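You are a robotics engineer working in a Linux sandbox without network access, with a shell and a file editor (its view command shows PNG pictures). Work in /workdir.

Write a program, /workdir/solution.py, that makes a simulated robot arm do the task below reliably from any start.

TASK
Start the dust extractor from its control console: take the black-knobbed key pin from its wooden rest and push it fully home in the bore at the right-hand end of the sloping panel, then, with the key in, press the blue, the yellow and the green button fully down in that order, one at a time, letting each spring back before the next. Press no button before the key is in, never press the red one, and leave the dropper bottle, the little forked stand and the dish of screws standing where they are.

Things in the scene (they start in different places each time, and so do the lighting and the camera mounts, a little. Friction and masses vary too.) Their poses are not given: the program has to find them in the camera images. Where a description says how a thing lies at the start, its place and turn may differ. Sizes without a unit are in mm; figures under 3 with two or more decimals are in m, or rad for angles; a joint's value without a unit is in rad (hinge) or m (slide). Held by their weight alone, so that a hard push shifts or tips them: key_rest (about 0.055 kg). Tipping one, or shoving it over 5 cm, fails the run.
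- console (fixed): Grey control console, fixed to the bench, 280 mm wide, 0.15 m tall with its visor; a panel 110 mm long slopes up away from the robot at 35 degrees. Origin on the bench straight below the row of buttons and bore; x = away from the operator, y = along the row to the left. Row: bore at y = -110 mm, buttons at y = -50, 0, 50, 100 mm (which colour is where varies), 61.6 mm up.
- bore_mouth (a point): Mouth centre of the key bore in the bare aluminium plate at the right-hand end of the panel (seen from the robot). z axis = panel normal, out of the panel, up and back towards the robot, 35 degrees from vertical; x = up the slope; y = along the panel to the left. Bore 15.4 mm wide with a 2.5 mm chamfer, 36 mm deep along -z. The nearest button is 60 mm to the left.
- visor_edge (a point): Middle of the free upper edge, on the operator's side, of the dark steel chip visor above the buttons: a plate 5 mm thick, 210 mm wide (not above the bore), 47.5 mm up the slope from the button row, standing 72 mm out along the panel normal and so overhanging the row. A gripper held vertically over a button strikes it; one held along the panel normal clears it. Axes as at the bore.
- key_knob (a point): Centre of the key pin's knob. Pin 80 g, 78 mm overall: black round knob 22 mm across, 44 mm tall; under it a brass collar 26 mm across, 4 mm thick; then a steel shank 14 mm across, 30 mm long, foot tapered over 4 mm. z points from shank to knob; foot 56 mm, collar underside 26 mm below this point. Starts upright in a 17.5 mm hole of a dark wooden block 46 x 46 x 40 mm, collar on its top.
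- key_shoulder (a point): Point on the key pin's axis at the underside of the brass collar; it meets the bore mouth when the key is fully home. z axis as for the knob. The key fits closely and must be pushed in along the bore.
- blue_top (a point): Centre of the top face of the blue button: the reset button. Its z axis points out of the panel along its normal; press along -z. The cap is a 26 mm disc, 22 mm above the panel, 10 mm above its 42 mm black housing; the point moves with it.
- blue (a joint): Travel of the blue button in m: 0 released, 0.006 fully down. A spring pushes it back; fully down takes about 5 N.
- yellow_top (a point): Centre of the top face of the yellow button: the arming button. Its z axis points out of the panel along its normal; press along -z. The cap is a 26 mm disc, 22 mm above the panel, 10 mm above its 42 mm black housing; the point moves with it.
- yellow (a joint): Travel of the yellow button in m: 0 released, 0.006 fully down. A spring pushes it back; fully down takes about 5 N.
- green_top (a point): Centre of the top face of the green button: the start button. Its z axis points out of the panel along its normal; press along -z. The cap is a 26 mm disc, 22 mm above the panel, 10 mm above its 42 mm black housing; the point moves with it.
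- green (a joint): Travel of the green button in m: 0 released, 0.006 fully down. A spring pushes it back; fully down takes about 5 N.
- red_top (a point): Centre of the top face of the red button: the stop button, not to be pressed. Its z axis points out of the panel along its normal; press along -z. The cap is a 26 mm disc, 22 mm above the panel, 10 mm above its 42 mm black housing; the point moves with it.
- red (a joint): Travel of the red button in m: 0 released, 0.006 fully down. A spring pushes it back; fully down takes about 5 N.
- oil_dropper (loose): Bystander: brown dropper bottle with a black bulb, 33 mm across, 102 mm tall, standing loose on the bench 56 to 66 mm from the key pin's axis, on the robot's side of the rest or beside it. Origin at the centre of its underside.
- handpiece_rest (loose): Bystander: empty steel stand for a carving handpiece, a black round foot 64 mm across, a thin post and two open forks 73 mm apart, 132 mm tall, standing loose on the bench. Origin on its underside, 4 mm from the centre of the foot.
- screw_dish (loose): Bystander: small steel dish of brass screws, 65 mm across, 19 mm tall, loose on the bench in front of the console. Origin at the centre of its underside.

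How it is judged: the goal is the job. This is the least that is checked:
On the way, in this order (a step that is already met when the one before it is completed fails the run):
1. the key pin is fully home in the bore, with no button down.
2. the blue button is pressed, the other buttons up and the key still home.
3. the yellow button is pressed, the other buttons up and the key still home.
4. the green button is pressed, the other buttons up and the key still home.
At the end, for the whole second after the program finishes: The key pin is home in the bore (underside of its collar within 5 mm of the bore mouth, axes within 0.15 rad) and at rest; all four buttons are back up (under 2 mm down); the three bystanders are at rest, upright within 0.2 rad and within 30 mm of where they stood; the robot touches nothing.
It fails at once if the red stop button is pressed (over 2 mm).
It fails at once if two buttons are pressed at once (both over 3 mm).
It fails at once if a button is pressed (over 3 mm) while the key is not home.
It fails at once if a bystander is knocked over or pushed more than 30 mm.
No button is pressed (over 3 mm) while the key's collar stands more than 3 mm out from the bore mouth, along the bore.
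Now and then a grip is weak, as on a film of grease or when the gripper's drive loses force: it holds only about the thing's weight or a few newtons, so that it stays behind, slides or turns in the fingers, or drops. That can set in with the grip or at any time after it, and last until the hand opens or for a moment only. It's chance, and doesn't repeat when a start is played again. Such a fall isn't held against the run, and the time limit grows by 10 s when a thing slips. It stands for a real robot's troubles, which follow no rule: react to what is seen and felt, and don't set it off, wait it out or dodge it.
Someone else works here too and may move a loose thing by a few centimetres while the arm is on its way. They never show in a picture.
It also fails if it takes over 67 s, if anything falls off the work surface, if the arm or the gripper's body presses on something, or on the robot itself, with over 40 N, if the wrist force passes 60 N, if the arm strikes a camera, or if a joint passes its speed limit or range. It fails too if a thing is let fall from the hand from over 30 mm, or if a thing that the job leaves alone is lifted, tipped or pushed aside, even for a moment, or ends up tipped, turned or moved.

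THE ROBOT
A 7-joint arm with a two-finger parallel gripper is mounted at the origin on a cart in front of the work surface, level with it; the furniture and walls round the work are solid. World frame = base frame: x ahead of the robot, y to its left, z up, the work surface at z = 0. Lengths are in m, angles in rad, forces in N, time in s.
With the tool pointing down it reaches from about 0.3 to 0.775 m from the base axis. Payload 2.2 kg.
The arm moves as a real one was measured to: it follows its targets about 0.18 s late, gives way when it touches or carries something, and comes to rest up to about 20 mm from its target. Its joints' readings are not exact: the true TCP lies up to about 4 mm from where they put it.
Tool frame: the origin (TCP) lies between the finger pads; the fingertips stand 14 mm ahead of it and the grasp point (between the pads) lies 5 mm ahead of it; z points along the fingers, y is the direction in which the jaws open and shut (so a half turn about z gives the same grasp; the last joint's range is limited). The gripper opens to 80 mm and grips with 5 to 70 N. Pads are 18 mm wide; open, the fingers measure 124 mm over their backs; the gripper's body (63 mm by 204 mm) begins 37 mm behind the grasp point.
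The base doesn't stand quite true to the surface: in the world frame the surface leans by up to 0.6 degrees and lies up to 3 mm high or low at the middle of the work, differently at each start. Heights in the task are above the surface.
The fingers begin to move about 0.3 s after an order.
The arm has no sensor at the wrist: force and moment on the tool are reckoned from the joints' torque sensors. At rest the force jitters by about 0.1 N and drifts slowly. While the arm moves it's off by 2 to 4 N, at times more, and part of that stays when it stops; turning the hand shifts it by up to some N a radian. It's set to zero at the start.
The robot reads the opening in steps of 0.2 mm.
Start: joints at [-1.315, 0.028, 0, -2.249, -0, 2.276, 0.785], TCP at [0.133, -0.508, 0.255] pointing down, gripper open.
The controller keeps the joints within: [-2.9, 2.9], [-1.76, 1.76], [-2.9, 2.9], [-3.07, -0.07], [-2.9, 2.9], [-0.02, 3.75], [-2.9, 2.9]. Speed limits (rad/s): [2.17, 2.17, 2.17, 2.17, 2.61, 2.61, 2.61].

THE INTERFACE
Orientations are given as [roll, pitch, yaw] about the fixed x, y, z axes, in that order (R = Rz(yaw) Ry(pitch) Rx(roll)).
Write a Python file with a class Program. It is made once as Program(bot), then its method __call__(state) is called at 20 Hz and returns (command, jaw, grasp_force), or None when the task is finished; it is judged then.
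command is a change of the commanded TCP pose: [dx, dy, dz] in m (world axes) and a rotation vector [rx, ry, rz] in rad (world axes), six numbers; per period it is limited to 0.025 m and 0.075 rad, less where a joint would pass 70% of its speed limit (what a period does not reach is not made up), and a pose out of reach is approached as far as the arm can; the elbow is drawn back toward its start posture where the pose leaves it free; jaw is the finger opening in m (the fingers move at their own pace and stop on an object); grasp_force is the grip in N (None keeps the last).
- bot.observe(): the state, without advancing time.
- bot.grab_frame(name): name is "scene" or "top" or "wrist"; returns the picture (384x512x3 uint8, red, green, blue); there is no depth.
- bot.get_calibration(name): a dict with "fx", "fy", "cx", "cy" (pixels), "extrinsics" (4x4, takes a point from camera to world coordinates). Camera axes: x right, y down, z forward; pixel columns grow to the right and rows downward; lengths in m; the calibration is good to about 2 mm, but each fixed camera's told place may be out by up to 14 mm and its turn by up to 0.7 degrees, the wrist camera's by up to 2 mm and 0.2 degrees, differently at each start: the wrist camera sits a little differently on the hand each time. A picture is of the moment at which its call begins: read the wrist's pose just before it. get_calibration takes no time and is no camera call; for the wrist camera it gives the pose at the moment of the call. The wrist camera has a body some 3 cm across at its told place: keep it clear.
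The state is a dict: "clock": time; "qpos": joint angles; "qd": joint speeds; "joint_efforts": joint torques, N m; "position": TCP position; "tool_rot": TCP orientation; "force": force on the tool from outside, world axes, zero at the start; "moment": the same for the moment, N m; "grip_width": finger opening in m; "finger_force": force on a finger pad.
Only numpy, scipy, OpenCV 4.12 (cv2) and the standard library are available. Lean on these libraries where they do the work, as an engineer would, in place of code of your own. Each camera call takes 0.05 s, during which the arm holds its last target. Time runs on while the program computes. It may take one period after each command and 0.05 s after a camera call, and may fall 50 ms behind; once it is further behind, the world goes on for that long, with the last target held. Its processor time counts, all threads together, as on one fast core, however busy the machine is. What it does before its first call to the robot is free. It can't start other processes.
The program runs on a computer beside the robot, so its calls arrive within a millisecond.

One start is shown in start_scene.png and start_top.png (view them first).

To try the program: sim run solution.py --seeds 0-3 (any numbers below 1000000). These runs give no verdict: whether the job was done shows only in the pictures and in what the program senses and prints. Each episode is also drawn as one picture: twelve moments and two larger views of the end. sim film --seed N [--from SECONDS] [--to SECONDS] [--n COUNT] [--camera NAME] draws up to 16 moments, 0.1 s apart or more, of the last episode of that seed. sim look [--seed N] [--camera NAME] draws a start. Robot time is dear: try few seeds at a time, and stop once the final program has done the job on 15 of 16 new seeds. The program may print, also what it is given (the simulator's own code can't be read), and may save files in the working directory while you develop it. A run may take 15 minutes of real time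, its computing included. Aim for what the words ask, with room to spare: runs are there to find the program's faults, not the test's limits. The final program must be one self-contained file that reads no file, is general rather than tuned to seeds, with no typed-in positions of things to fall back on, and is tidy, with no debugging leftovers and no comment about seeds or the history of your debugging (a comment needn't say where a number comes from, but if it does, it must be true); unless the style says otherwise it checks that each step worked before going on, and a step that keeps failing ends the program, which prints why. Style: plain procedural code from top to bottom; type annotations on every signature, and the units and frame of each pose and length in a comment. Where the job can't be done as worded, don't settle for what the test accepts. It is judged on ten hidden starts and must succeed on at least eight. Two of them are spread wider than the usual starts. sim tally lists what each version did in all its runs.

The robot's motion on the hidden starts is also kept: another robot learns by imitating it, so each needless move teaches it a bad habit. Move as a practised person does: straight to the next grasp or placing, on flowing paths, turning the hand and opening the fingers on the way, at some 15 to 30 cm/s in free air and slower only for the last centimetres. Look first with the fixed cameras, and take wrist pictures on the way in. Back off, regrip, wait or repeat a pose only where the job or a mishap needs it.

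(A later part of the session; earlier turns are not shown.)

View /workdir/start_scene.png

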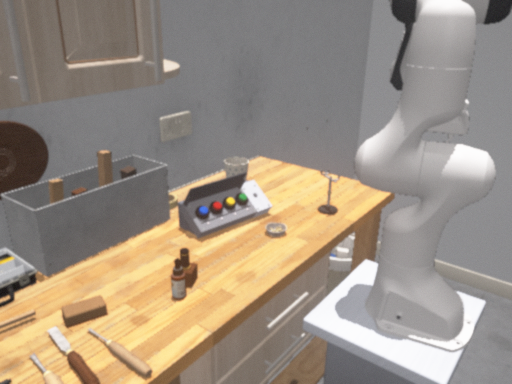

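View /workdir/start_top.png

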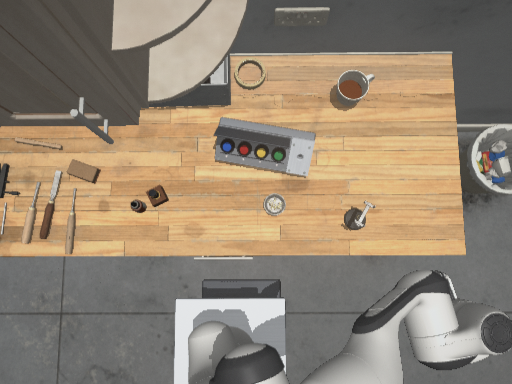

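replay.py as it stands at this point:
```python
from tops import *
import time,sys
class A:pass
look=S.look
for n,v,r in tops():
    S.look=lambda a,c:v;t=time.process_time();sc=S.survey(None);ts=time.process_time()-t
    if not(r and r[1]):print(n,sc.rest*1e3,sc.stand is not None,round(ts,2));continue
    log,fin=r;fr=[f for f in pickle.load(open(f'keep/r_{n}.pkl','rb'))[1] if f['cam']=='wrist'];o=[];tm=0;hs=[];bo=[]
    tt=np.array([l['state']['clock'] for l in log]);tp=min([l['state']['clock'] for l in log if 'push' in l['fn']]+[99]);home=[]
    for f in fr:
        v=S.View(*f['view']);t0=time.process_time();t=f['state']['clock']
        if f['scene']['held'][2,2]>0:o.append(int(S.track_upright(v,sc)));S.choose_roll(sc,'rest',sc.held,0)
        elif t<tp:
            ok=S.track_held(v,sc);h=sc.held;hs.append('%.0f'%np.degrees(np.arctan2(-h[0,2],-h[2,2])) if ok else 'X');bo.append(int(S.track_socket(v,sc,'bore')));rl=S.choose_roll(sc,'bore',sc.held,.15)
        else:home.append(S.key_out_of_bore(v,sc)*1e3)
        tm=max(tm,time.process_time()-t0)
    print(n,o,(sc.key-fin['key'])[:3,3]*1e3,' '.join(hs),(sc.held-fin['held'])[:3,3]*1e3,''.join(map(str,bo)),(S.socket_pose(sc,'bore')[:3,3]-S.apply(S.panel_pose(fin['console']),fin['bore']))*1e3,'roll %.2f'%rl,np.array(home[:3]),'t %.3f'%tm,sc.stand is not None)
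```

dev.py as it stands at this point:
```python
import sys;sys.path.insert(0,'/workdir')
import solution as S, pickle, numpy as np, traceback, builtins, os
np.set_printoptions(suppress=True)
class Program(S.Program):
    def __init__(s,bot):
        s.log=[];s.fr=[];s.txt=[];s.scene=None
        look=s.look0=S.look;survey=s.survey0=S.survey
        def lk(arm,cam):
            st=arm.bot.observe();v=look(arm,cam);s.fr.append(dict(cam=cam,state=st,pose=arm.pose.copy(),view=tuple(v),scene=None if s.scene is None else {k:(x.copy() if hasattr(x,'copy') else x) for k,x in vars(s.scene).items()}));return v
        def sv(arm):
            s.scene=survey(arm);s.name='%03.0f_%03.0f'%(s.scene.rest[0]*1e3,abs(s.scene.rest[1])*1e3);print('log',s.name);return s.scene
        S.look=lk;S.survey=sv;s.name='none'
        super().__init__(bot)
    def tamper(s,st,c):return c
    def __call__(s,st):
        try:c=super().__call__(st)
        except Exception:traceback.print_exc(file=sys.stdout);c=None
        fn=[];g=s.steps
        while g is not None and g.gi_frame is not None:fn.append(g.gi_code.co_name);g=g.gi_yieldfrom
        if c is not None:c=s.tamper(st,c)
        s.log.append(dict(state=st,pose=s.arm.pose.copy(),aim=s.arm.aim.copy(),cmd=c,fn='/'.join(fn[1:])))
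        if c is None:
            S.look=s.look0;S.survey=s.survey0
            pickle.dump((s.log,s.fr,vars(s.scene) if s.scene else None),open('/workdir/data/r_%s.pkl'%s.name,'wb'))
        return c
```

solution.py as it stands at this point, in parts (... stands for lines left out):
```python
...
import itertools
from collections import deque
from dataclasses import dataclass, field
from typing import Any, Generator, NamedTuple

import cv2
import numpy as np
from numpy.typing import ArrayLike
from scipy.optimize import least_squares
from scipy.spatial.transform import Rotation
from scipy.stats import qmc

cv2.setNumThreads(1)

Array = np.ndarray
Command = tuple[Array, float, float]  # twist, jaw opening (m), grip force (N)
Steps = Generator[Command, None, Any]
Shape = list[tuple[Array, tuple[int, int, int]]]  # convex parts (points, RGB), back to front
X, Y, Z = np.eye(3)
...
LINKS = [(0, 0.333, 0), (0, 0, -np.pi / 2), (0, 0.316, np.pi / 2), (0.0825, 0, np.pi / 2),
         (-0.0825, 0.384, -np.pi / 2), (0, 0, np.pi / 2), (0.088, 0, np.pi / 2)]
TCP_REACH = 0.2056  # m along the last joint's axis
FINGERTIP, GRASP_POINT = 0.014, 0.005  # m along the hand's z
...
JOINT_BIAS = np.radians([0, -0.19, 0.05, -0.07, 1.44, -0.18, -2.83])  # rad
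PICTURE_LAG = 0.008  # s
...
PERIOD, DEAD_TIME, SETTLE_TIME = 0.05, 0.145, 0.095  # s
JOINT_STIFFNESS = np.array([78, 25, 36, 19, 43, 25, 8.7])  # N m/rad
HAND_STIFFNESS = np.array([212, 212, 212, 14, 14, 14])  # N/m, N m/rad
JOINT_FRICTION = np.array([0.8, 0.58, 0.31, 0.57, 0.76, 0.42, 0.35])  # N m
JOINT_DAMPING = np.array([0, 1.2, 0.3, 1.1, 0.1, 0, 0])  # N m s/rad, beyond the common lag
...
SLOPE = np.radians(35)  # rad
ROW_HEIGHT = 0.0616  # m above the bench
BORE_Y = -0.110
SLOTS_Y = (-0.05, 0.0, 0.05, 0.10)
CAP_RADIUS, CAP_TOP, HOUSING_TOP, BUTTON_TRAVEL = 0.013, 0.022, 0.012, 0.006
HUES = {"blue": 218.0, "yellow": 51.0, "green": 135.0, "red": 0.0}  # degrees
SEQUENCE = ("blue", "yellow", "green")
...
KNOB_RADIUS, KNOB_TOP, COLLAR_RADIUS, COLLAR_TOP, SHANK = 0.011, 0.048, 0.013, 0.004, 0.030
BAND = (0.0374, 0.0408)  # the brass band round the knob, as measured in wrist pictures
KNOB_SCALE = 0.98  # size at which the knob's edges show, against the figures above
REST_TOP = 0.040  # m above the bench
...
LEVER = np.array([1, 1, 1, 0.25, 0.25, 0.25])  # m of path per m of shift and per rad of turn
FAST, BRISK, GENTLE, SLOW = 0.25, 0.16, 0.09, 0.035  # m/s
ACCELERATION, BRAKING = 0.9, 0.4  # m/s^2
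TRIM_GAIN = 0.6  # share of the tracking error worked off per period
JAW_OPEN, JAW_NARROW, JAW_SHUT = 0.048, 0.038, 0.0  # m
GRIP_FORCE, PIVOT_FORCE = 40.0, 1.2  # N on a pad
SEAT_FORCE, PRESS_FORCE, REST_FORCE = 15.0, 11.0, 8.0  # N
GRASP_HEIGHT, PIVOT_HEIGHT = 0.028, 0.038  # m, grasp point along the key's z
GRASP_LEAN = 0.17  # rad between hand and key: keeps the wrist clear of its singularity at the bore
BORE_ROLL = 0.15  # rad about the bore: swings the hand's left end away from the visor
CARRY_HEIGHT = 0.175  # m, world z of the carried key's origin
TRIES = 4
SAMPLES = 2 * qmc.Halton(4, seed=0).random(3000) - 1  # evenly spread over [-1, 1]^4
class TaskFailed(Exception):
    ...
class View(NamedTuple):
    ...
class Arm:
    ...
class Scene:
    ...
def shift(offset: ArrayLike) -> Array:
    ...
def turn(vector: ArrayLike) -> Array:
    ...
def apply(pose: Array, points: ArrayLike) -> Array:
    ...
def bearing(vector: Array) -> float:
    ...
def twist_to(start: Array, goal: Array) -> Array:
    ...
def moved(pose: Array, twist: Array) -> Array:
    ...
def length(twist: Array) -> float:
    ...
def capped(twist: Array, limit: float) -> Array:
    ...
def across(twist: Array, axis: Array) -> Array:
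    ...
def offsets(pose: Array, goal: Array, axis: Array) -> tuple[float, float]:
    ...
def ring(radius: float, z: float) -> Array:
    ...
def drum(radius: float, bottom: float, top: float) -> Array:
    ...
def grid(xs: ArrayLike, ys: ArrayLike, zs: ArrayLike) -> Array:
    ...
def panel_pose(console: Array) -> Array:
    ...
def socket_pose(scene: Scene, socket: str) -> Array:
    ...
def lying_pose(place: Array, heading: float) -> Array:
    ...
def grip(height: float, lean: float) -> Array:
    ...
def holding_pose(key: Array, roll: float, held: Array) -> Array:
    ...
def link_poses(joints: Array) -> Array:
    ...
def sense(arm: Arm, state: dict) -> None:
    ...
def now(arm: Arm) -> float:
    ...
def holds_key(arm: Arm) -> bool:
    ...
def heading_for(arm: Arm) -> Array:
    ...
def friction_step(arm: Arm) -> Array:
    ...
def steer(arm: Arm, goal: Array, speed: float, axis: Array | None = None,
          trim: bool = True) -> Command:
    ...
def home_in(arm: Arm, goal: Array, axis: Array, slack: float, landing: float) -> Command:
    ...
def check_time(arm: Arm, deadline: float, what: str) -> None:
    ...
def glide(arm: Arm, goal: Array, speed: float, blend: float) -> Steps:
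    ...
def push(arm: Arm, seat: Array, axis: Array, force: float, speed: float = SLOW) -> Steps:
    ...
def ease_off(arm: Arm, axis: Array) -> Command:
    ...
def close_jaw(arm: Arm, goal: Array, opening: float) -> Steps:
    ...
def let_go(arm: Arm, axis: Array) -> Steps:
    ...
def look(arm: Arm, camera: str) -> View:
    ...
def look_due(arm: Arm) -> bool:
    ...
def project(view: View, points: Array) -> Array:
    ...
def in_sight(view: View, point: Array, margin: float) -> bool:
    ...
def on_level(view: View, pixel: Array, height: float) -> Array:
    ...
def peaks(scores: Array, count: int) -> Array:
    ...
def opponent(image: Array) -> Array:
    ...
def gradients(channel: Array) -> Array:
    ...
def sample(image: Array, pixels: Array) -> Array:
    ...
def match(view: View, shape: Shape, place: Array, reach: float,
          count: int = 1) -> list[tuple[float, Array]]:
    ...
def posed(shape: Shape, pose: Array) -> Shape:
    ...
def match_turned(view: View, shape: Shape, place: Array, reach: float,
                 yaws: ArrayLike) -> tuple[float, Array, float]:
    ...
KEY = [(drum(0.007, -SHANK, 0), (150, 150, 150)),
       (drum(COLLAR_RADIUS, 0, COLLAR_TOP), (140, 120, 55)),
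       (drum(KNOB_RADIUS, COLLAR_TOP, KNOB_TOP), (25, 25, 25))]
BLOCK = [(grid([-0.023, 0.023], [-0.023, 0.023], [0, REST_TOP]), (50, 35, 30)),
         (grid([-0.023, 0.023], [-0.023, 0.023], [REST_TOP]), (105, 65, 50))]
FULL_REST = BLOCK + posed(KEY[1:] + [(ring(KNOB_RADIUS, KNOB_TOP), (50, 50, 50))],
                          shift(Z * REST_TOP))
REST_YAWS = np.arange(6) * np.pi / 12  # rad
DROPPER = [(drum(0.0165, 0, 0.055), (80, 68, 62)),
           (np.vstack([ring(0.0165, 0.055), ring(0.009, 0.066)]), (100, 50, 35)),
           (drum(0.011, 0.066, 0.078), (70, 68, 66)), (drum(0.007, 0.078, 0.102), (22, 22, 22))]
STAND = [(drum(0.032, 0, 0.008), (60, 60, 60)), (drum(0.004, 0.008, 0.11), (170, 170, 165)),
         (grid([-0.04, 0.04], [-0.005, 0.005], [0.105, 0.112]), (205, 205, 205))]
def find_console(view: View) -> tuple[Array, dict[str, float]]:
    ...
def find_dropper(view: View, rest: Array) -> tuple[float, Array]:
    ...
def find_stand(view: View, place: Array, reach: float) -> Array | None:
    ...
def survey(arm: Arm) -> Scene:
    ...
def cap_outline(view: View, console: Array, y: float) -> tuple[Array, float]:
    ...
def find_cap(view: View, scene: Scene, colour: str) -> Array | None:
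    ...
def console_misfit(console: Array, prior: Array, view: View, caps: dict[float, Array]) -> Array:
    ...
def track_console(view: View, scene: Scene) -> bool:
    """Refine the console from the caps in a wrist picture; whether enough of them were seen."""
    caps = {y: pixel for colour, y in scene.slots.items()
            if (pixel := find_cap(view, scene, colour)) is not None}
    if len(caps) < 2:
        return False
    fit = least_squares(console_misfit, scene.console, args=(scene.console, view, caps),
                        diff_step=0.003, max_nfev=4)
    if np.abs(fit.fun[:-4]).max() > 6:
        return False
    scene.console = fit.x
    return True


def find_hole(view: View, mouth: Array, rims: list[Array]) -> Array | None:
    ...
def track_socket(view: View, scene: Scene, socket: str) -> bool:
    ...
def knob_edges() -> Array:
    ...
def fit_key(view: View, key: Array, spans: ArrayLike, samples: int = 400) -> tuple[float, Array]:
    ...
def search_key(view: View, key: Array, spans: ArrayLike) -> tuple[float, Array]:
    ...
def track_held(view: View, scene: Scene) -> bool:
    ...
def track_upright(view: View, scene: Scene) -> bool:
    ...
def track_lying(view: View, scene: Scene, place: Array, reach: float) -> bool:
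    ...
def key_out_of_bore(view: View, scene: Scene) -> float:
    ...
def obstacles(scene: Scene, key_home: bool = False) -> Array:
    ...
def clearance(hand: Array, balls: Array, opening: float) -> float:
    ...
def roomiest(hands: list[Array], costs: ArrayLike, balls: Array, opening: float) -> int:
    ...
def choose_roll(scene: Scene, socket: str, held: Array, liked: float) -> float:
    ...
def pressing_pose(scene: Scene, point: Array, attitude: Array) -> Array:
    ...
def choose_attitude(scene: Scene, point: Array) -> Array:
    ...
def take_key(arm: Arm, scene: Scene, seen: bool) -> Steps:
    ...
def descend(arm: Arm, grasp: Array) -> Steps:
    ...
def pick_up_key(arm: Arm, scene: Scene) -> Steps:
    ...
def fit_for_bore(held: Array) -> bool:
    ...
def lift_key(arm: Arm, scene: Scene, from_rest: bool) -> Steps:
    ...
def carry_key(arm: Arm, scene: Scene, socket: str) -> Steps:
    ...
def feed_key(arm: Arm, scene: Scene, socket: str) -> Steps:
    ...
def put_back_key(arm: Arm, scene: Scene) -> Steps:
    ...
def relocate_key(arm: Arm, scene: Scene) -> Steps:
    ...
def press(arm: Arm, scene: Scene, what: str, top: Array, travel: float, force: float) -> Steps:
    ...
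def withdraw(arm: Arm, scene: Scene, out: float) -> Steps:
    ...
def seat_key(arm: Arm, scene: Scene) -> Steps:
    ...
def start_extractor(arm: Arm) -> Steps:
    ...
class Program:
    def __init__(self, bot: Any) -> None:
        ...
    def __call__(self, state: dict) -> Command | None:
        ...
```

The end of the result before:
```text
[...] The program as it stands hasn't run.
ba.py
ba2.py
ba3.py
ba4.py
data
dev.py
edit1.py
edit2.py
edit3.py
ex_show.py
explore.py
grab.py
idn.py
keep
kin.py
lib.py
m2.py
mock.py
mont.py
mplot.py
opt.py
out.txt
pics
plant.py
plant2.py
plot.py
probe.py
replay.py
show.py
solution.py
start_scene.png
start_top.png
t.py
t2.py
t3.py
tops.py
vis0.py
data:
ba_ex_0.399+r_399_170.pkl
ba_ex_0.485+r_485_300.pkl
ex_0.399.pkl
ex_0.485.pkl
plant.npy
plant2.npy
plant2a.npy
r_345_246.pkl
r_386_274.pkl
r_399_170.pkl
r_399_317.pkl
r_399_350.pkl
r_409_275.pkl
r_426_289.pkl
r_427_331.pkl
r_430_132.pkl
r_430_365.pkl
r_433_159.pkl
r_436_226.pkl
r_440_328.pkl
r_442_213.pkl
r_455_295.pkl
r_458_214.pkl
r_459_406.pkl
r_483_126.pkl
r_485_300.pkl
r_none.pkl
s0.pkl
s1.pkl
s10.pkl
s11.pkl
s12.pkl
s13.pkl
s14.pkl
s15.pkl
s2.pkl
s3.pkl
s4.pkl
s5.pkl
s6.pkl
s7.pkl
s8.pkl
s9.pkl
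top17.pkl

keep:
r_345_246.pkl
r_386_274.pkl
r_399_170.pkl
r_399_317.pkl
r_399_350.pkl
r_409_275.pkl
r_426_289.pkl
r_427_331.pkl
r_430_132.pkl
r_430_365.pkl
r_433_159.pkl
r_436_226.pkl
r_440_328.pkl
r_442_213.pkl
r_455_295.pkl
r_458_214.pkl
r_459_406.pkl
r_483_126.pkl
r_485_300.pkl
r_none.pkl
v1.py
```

```bash
cd /workdir && sed -n 736,748p solution.py; echo ......; sed -n '1000,$p' solution.py; cat tops.py
```

```text
    if scene.stand is not None:
        stand = shift(scene.console[:3] - scene.top_console[:3]) @ scene.stand
        groups += [(apply(stand, grid([-0.037, 0, 0.037], [-0.012, 0.012], [0.11, 0.128])), 0.014),
                   (apply(stand, grid([0], [0], [0.02, 0.05, 0.08])), 0.015)]
    if key_home:
        groups += [(apply(panel, [scene.bore + Z * (KNOB_TOP - 0.008)]), 0.014)]
    return np.vstack([np.c_[points, np.full(len(points), radius)] for points, radius in groups])


def clearance(hand: Array, balls: Array, opening: float) -> float:
    """Least distance (m) from the hand at a pose, fingers at opening (m), to the balls."""
    # m, hand frame: centres and half sizes of the body, the fingers and the camera
    centres = np.array([[0, 0, -0.082], [0, 0, -0.009], [0.058, -0.0175, -0.079]])
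......
            check_time(arm, deadline + 4, f"clear of {what}")
            yield steer(arm, shift(normal * 0.025) @ touch, BRISK)
        if short < 0.003 and aside < 0.01:
            return
        print(f"{what.capitalize()} stopped {1000 * short:.0f} mm short; pressing again.")
        force += 4
    raise TaskFailed(f"{what} does not go fully down")


def withdraw(arm: Arm, scene: Scene, out: float) -> Steps:
    """Draw the open fingers off the key, out (m) from home in the bore, and shut them."""
    mouth = socket_pose(scene, "bore")
    normal = mouth[:3, 2]
    height = out + KNOB_TOP + FINGERTIP + 0.032  # m, of the TCP above the panel
    clear = shift(normal * (height - offsets(arm.aim, mouth, normal)[0])) @ arm.aim
    yield from glide(arm, clear, BRISK, 0.034)
    arm.jaw = JAW_SHUT
    yield from glide(arm, clear, BRISK, 0.018)


# ---------------------------------------------------------------- the job

def seat_key(arm: Arm, scene: Scene) -> Steps:
    """Get the key from its rest into the bore, fetching it again if the grip on it fails.

    Returns how far (m) its collar then stands out from the bore's mouth.
    """
    where = "rest"
    for attempt in range(TRIES + 1):
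        if where == "rest":
            yield from take_key(arm, scene, seen=attempt > 0)
        else:
            yield from pick_up_key(arm, scene)
        if holds_key(arm) and scene.stand is not None:
            stand = find_stand(look(arm, "top"), scene.stand[:3, 3], 0.06)
            scene.stand = scene.stand if stand is None else stand
        if (holds_key(arm) and (yield from lift_key(arm, scene, where == "rest"))
                and (yield from carry_key(arm, scene, "bore"))
                and (yield from feed_key(arm, scene, "bore"))):
            if (out := key_out_of_bore(look(arm, "wrist"), scene)) < SHANK:
                return out
        if holds_key(arm):
            print("The grip on the key is failing; putting it back to grip it again.")
            yield from put_back_key(arm, scene)
        where = yield from relocate_key(arm, scene)
        print(f"The key is out of the hand; found it at the {where}.")
        if where == "bore":
            return min(key_out_of_bore(look(arm, "wrist"), scene), SHANK)
    raise TaskFailed("the key keeps slipping from the fingers")


def start_extractor(arm: Arm) -> Steps:
    scene = survey(arm)
    out = yield from seat_key(arm, scene)
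    yield from withdraw(arm, scene, out)
    if out > 0.0045:
        print("The key is not fully home; pushing it in.")
        knob = scene.bore + [-0.004, 0, KNOB_TOP + out]  # m, panel frame; a loose key sags
        yield from press(arm, scene, "the key", knob, out, SEAT_FORCE)
        yield from withdraw(arm, scene, 0.0)
    for colour in SEQUENCE:
        cap = np.array([0, scene.slots[colour], CAP_TOP])  # m, panel frame
        yield from press(arm, scene, f"the {colour} button", cap, BUTTON_TRAVEL, PRESS_FORCE)
    yield from glide(arm, shift(panel_pose(scene.console)[:3, 2] * 0.04) @ arm.aim, BRISK, 0.001)
    print("The key is home and the blue, yellow and green buttons have been pressed.")


class Program:
    def __init__(self, bot: Any) -> None:
        state = bot.observe()
        pose = link_poses(state["qpos"] + JOINT_BIAS)[-1]
        self.arm = Arm(bot, state, pose, pose.copy())
        self.steps = start_extractor(self.arm)

    def __call__(self, state: dict) -> Command | None:
        sense(self.arm, state)
        try:
            return next(self.steps, None)
        except TaskFailed as failure:
            print(f"Stopped: {failure}.")
            return None
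from lib import *
import glob
def tops():
    o=[]
    for i in range(16):
        d=pickle.load(open(f'/workdir/data/s{i}.pkl','rb'));im,c=d['top'];o.append((str(i),S.View(im,np.array([[c['fx'],0,c['cx']],[0,c['fy'],c['cy']],[0,0,1]]),c['extrinsics'],np.eye(4)),None))
    for f in sorted(glob.glob('/workdir/keep/r_*.pkl')):
        log,fr,sc=pickle.load(open(f,'rb'));o.append((f[-11:-4],S.View(*fr[0]['view']),(log,sc)))
    return o
```

```bash
cd /workdir && python - <<'E'
s=open('solution.py').read()
s=s.replace("from scipy.optimize import least_squares","from scipy.optimize import approx_fprime, least_squares")
s=s.replace("""    fit = least_squares(console_misfit, scene.console, args=(scene.console, view, caps),
                        diff_step=0.003, max_nfev=4)
""","""    slopes = approx_fprime(scene.console, console_misfit, 5e-4, scene.console, view, caps)
    fit = least_squares(console_misfit, scene.console, lambda *_: slopes, max_nfev=4,
                        args=(scene.console, view, caps))
""")
open('solution.py','w').write(s)
E
sed -i 's/S.carry/S.apply/g' show.py; python replay.py 2>&1 | tail -22
```

```text
14 [ 384.5 -270.8   -0. ] True 0.16
15 [ 464.8 -330.4   -0. ] True 0.15
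345_246 [0, 1, 1, 1, 0, 1, 1] [ 0.  0. -0.] 10 9 X [ 0.4 -0.1 -1.7] 000 [-0. -0.  0.] roll 0.15 [] t 0.069 True
386_274 [1, 1, 1, 1, 0, 1, 1] [ 0. -0. -0.] 11 11 11 11 11 11 11 11 11 11 11 [ 0.2  0.1 -0.1] 00000111111 [-0.2  0.2 -0.8] roll 0.20 [ 4.5 -1.2 -3. ] t 0.070 True
399_170 [1, 1, 1, 1, 1, 1] [-0.   0.1  0. ] 11 11 11 11 11 11 11 11 11 11 11 11 11 11 [ 1.4 -0.3 -2.6] 00000000001111 [ 0.1  0.3 -0. ] roll 0.30 [0.9 0.8 1.3] t 0.066 True
399_317 [1, 1, 1, 1, 1, 1, 1, 1] [0.2 0.1 0.3] 12 12 12 12 11 12 12 12 12 12 12 12 12 [ 0.1  0.1 -0.1] 0000000111111 [-0.3  0.7  0.5] roll 0.30 [-1.3 -1.6 -1.2] t 0.069 True
399_350 [1, 1, 1, 1, 1, 1, 1] [0. 0. 0.] 11 11 11 11 11 11 11 11 11 11 11 [-0.2  0.2  0.1] 00000001111 [ 0.5 -0.1  0.4] roll 0.40 [-0.2 -0.9 -2.5] t 0.070 True
409_275 [0, 1, 1, 1, 1, 1, 1, 1] [0.2 0.  0.3] 11 11 11 10 10 9 11 11 12 12 11 [-0.4  0.4  0.4] 00000011111 [-0.2 -0.5  0.5] roll 0.30 [ 2.6 -2.9 -3.2] t 0.068 True
426_289 [1, 1, 1, 1, 1, 1, 1] [-0. -0.  0.] 10 9 11 11 9 9 9 9 9 11 11 [-0.3  0.5  0.7] 00000001111 [0.1 0.9 0.6] roll 0.40 [-1.2 -1.  -1.1] t 0.072 True
427_331 [0, 1, 1, 1, 1, 1, 1] [ 0.2 -0.   0.1] 11 11 11 11 10 11 10 10 10 10 10 10 [ 0.4  0.1 -0.4] 000001111111 [-0.4  0.8  0.7] roll 0.15 [-0.   0.9  0.8] t 0.069 True
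430_132 [1, 1, 1, 1, 1, 1] [1.9 0.1 4.5] 9 8 9 9 9 8 9 9 10 10 10 10 [ 1.  -0.1 -1.8] 000000111111 [ 0.  0. -0.] roll 0.15 [] t 0.069 True
430_365 [1, 1, 1, 1, 1, 1, 1] [-0.  0.  0.] 11 11 11 12 12 12 12 12 12 12 11 12 [ 0.1  0.2 -0.1] 000000011111 [-0.3  0.9  0.5] roll 0.20 [-1.2 -0.4 -0.8] t 0.066 True
433_159 [0, 1, 1, 1, 1, 1] [0.1 0.  0.1] 10 11 10 11 11 11 11 10 10 11 11 10 11 10 [-0.1  0.2  0. ] 00000001111111 [-0.1  1.6  0.1] roll 0.30 [0.  0.8 0.8] t 0.069 True
436_226 [1, 1, 0, 0, 1, 1] [-0.1  0.1 -0.2] 10 11 11 11 11 11 11 9 9 11 11 11 10 [-0.2  0.1 -0. ] 0000000011111 [ 0.6 -0.3 -1.6] roll 0.30 [-0.8 -2.7 -4.4] t 0.062 True
440_328 [0, 1, 1, 1, 1, 1, 1] [ 0.1 -0.   0.2] 11 9 9 11 9 9 9 11 9 11 11 12 [-0.2  0.4  0.7] 000000111111 [-0.9  1.1  0.8] roll 0.30 [-2.1 -1.3 -1.5] t 0.081 True
442_213 [1, 1, 1, 1, 1, 1, 1] [0.2 0.2 0.5] 10 10 11 10 11 10 10 10 11 11 10 10 11 11 10 10 [-0.3  0.4  0.1] 0000000001111111 [-0.1  1.6  0.3] roll 0.20 [-0.  -0.7  0.2] t 0.080 True
455_295 [1, 1, 1, 1, 1, 1, 1] [0.1 0.  0.1] 11 11 11 12 11 11 8 7 7 7 7 7 [-0.2  0.4  0.3] 000011111111 [-0.9  0.4  0.9] roll 0.15 [-1.  -0.2 -1.5] t 0.073 True
458_214 [0, 1, 1, 1, 1, 1] [0. 0. 0.] 11 11 9 9 9 9 9 9 8 9 6 -0 -1 -1 -1 -1 -1 [-2.6  0.5  0.4] 00000000011111111 [0.6 1.4 0.1] roll 0.40 [-1.  -0.3 -0.5] t 0.076 True
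459_406 [0, 0, 0, 1, 1, 1, 1, 1] [-0.   0.1  0. ] 12 9 11 10 11 11 9 11 11 11 11 11 12 [0.2 0.1 0.1] 0000000011111 [0.1 1.5 0.3] roll 0.20 [0. 1. 1.] t 0.074 True
483_126 [1, 1, 1, 1, 1, 1] [ 1.2 -0.3  3. ] 10 10 10 8 10 9 9 10 10 10 10 10 10 10 10 [ 0.9  0.  -1.8] 000000001111111 [ 0.  0. -0.] roll 0.15 [-0.  -0.2  0.7] t 0.084 True
485_300 [0, 1, 1, 1, 1, 1, 1] [ 0.6 -0.1  1.3] 10 11 10 10 10 11 11 11 11 10 [ 1.1 -0.1 -2.7] 0000001111 [ 0.  0. -0.] roll 0.30 [] t 0.076 True
/r_none [ 360.7 -266.    -0. ] True 0.16
```

```bash
cd /workdir && cat > t4.py <<'E'
from tops import *
for n,v,r in tops():
    if not(r and r[1]):continue
    S.look=lambda a,c:v;sc=S.survey(None)
    log,fin=r;fr=[f for f in pickle.load(open(f'keep/r_{n}.pkl','rb'))[1] if f['cam']=='wrist']
    tp=min([l['state']['clock'] for l in log if 'push' in l['fn']]+[99]);o=[]
    P=S.panel_pose(fin['console'])@S.shift(fin['bore']);Pi=np.linalg.inv(P)
    for f in fr:
        v=S.View(*f['view']);t=f['state']['clock']
        if f['scene']['held'][2,2]>0:continue
        if t<tp:
            ok=S.track_socket(v,sc,'bore')
            if ok:o.append('%.0f:%s'%(S.apply(Pi,v.hand[:3,3])[2]*1e3-63,np.round(S.apply(Pi,S.socket_pose(sc,'bore')[:3,3])*1e3,1)))
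    print(n,*o)
E
python t4.py; sim run dev.py --seeds 5,17,21,23
```

```text
345_246
386_274 106:[-0.8  0.5  1. ] 99:[ 0.4  1.6 -1. ] 93:[-0.5  0.6 -0.9] 75:[-0.4  0.5 -0.9] 41:[-0.5  0.1 -0.7] 17:[-0.7  0.2 -0.5]
399_170 112:[ 0.   0.6 -0. ] 97:[ 0.4  0.4 -0.1] 70:[ 0.3  0.3 -0.2] 36:[-0.   0.3 -0. ]
399_317 106:[-2.   0.5 -0.1] 94:[-1.6  0.3  0.9] 84:[-0.4  0.3  0.9] 73:[-0.1  0.4  1. ] 52:[0.  0.6 1.1] 27:[0.  0.7 0.7]
399_350 98:[-0.1 -0.3 -1.9] 89:[0.6 0.  0.1] 63:[0.6 0.1 0.3] 29:[ 0.7 -0.   0. ]
409_275 101:[-0.2 -0.3  0.5] 99:[ 0.1 -0.2  0.7] 92:[ 0.3 -0.3  0.8] 72:[ 0.3 -0.   0.7] 38:[ 0.1 -0.5  0.5]
426_289 92:[-0.5 -0.2 -1.5] 84:[0.  1.2 0.4] 61:[0.1 1.3 0.7] 31:[0.3 1.  0.6]
427_331 99:[-0.5  1.3  0.4] 100:[-0.9  0.7  0. ] 99:[-0.1  0.3  0.4] 90:[0.1 0.5 0.9] 72:[-0.2  0.5  1.5] 42:[-0.2  0.7  1.3] 20:[0.1 0.8 0.8]
430_132 98:[-1.9  1.3 -0.9] 100:[-0.9  1.4 -0.1] 98:[-1.   0.   0.5] 81:[ 0.3 -0.1  1.5] 50:[-0.1 -0.4  0.9] 25:[-0.  0. -0.]
430_365 93:[-1.6 -1.2 -0.8] 86:[-0.6 -0.4  0.1] 82:[-0.1  0.3  0.3] 66:[0.5 0.2 0.5] 41:[0.  0.9 0.6]
433_159 98:[ 0.1  3.2 -0.4] 97:[-0.3  3.4 -0.4] 98:[-0.6  3.1 -0.4] 93:[-0.4  1.8 -0. ] 75:[-0.1  1.7  0.1] 59:[-0.6  1.6  0.1] 37:[-0.1  1.6  0.2]
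436_226 96:[ 0.9 -1.  -0.8] 92:[ 1.2 -0.8 -0.8] 85:[ 0.4 -0.2 -0.9] 57:[ 0.2 -0.2 -1.1] 24:[-0.4 -0.2 -1.6]
440_328 99:[-1.2 -0.2 -0.7] 101:[-0.6 -0.4  0.5] 98:[-0.2  0.2  1. ] 87:[-0.4  0.7  1.5] 64:[-0.6  1.2  1.6] 32:[-0.3  1.1  1.1]
442_213 107:[-0.6  2.6 -0.6] 103:[-0.8  2.1 -0.7] 92:[-1.2  1.9 -0.6] 83:[-1.2  1.1 -0.5] 72:[-0.3  1.2 -0.1] 50:[-0.6  1.2  0.7] 20:[-0.1  1.5  0.4]
455_295 95:[1.  0.1 4.3] 94:[-0.3  0.9  1.6] 97:[-0.7  0.3  1.1] 97:[-0.5  0.4  0.7] 94:[-0.5  0.6  0.7] 83:[-0.1  0.6  0.9] 64:[-0.3  0.8  1.4] 31:[-0.2  0.5  1.3]
458_214 100:[ 0.5  2.5 -0.6] 99:[ 0.2  2.5 -0.8] 92:[-0.4  1.6 -0.3] 76:[ 0.7  1.3 -0.4] 67:[ 0.1  1.  -0.4] 53:[ 0.4  1.4 -0.2] 37:[ 0.4  1.2 -0.3] 23:[ 0.3  1.5 -0.1]
459_406 88:[-0.4  0.9 -0.9] 84:[-0.1  1.6 -0.2] 67:[0.2 1.1 0.5] 38:[0.1 1.5 0.5] 18:[0.3 1.5 0.1]
483_126 87:[ 0.5  0.9 -0. ] 92:[0.4 0.6 0.2] 85:[0.3 0.  0.3] 76:[ 0.2 -0.1  0.4] 71:[0.3 0.  0.7] 48:[-0.2  0.   0.4] 18:[-0.  0. -0.]
485_300 78:[ 0.6 -0.1  0.6] 73:[0.5 0.5 0.5] 53:[0.2 0.1 0.3] 27:[-0.  0. -0.]
seed 5: ran (21.27 s, 1.22 s of it while the program computed)
  peaks (forces smoothed over 0.04 s; joint_speed as a share of its limit): {'wrist_N': 19.18, 'joint_speed': 0.67}
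  printed:
    log 430_132
    The key caught on the mouth of the bore; trying again.
    The key is home and the blue, yellow and green buttons have been pressed.
seed 17: ran (18.07 s, 1.07 s of it while the program computed)
  peaks (forces smoothed over 0.04 s; joint_speed as a share of its limit): {'wrist_N': 19.49, 'joint_speed': 0.56}
  printed:
    log 361_266
    The key is home and the blue, yellow and green buttons have been pressed.
seed 21: ran (20.54 s, 1.24 s of it while the program computed)
  peaks (forces smoothed over 0.04 s; joint_speed as a share of its limit): {'wrist_N': 21.79, 'joint_speed': 0.65}
  printed:
    log 442_213
    The key is home and the blue, yellow and green buttons have been pressed.
seed 23: ran (26.16 s, 1.26 s of it while the program computed)
  peaks (forces smoothed over 0.04 s; joint_speed as a share of its limit): {'wrist_N': 24.29, 'joint_speed': 0.66}
  printed:
    log 458_214
    The grip on the key is failing; putting it back to grip it again.
    The key is out of the hand; found it at the rest.
    The grip on the key is failing; putting it back to grip it again.
    The key caught on the mouth of the rest; trying again.
    The key is out of the hand; found it at the rest.
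    The key is home and the blue, yellow and green buttons have been pressed.
seed 5 drawn, picture: /workdir/pics/film_50_5.png
seed 17 drawn, picture: /workdir/pics/film_50_17.png
seed 21 drawn, picture: /workdir/pics/film_50_21.png
seed 23 drawn, picture: /workdir/pics/film_50_23.png
4 run
```

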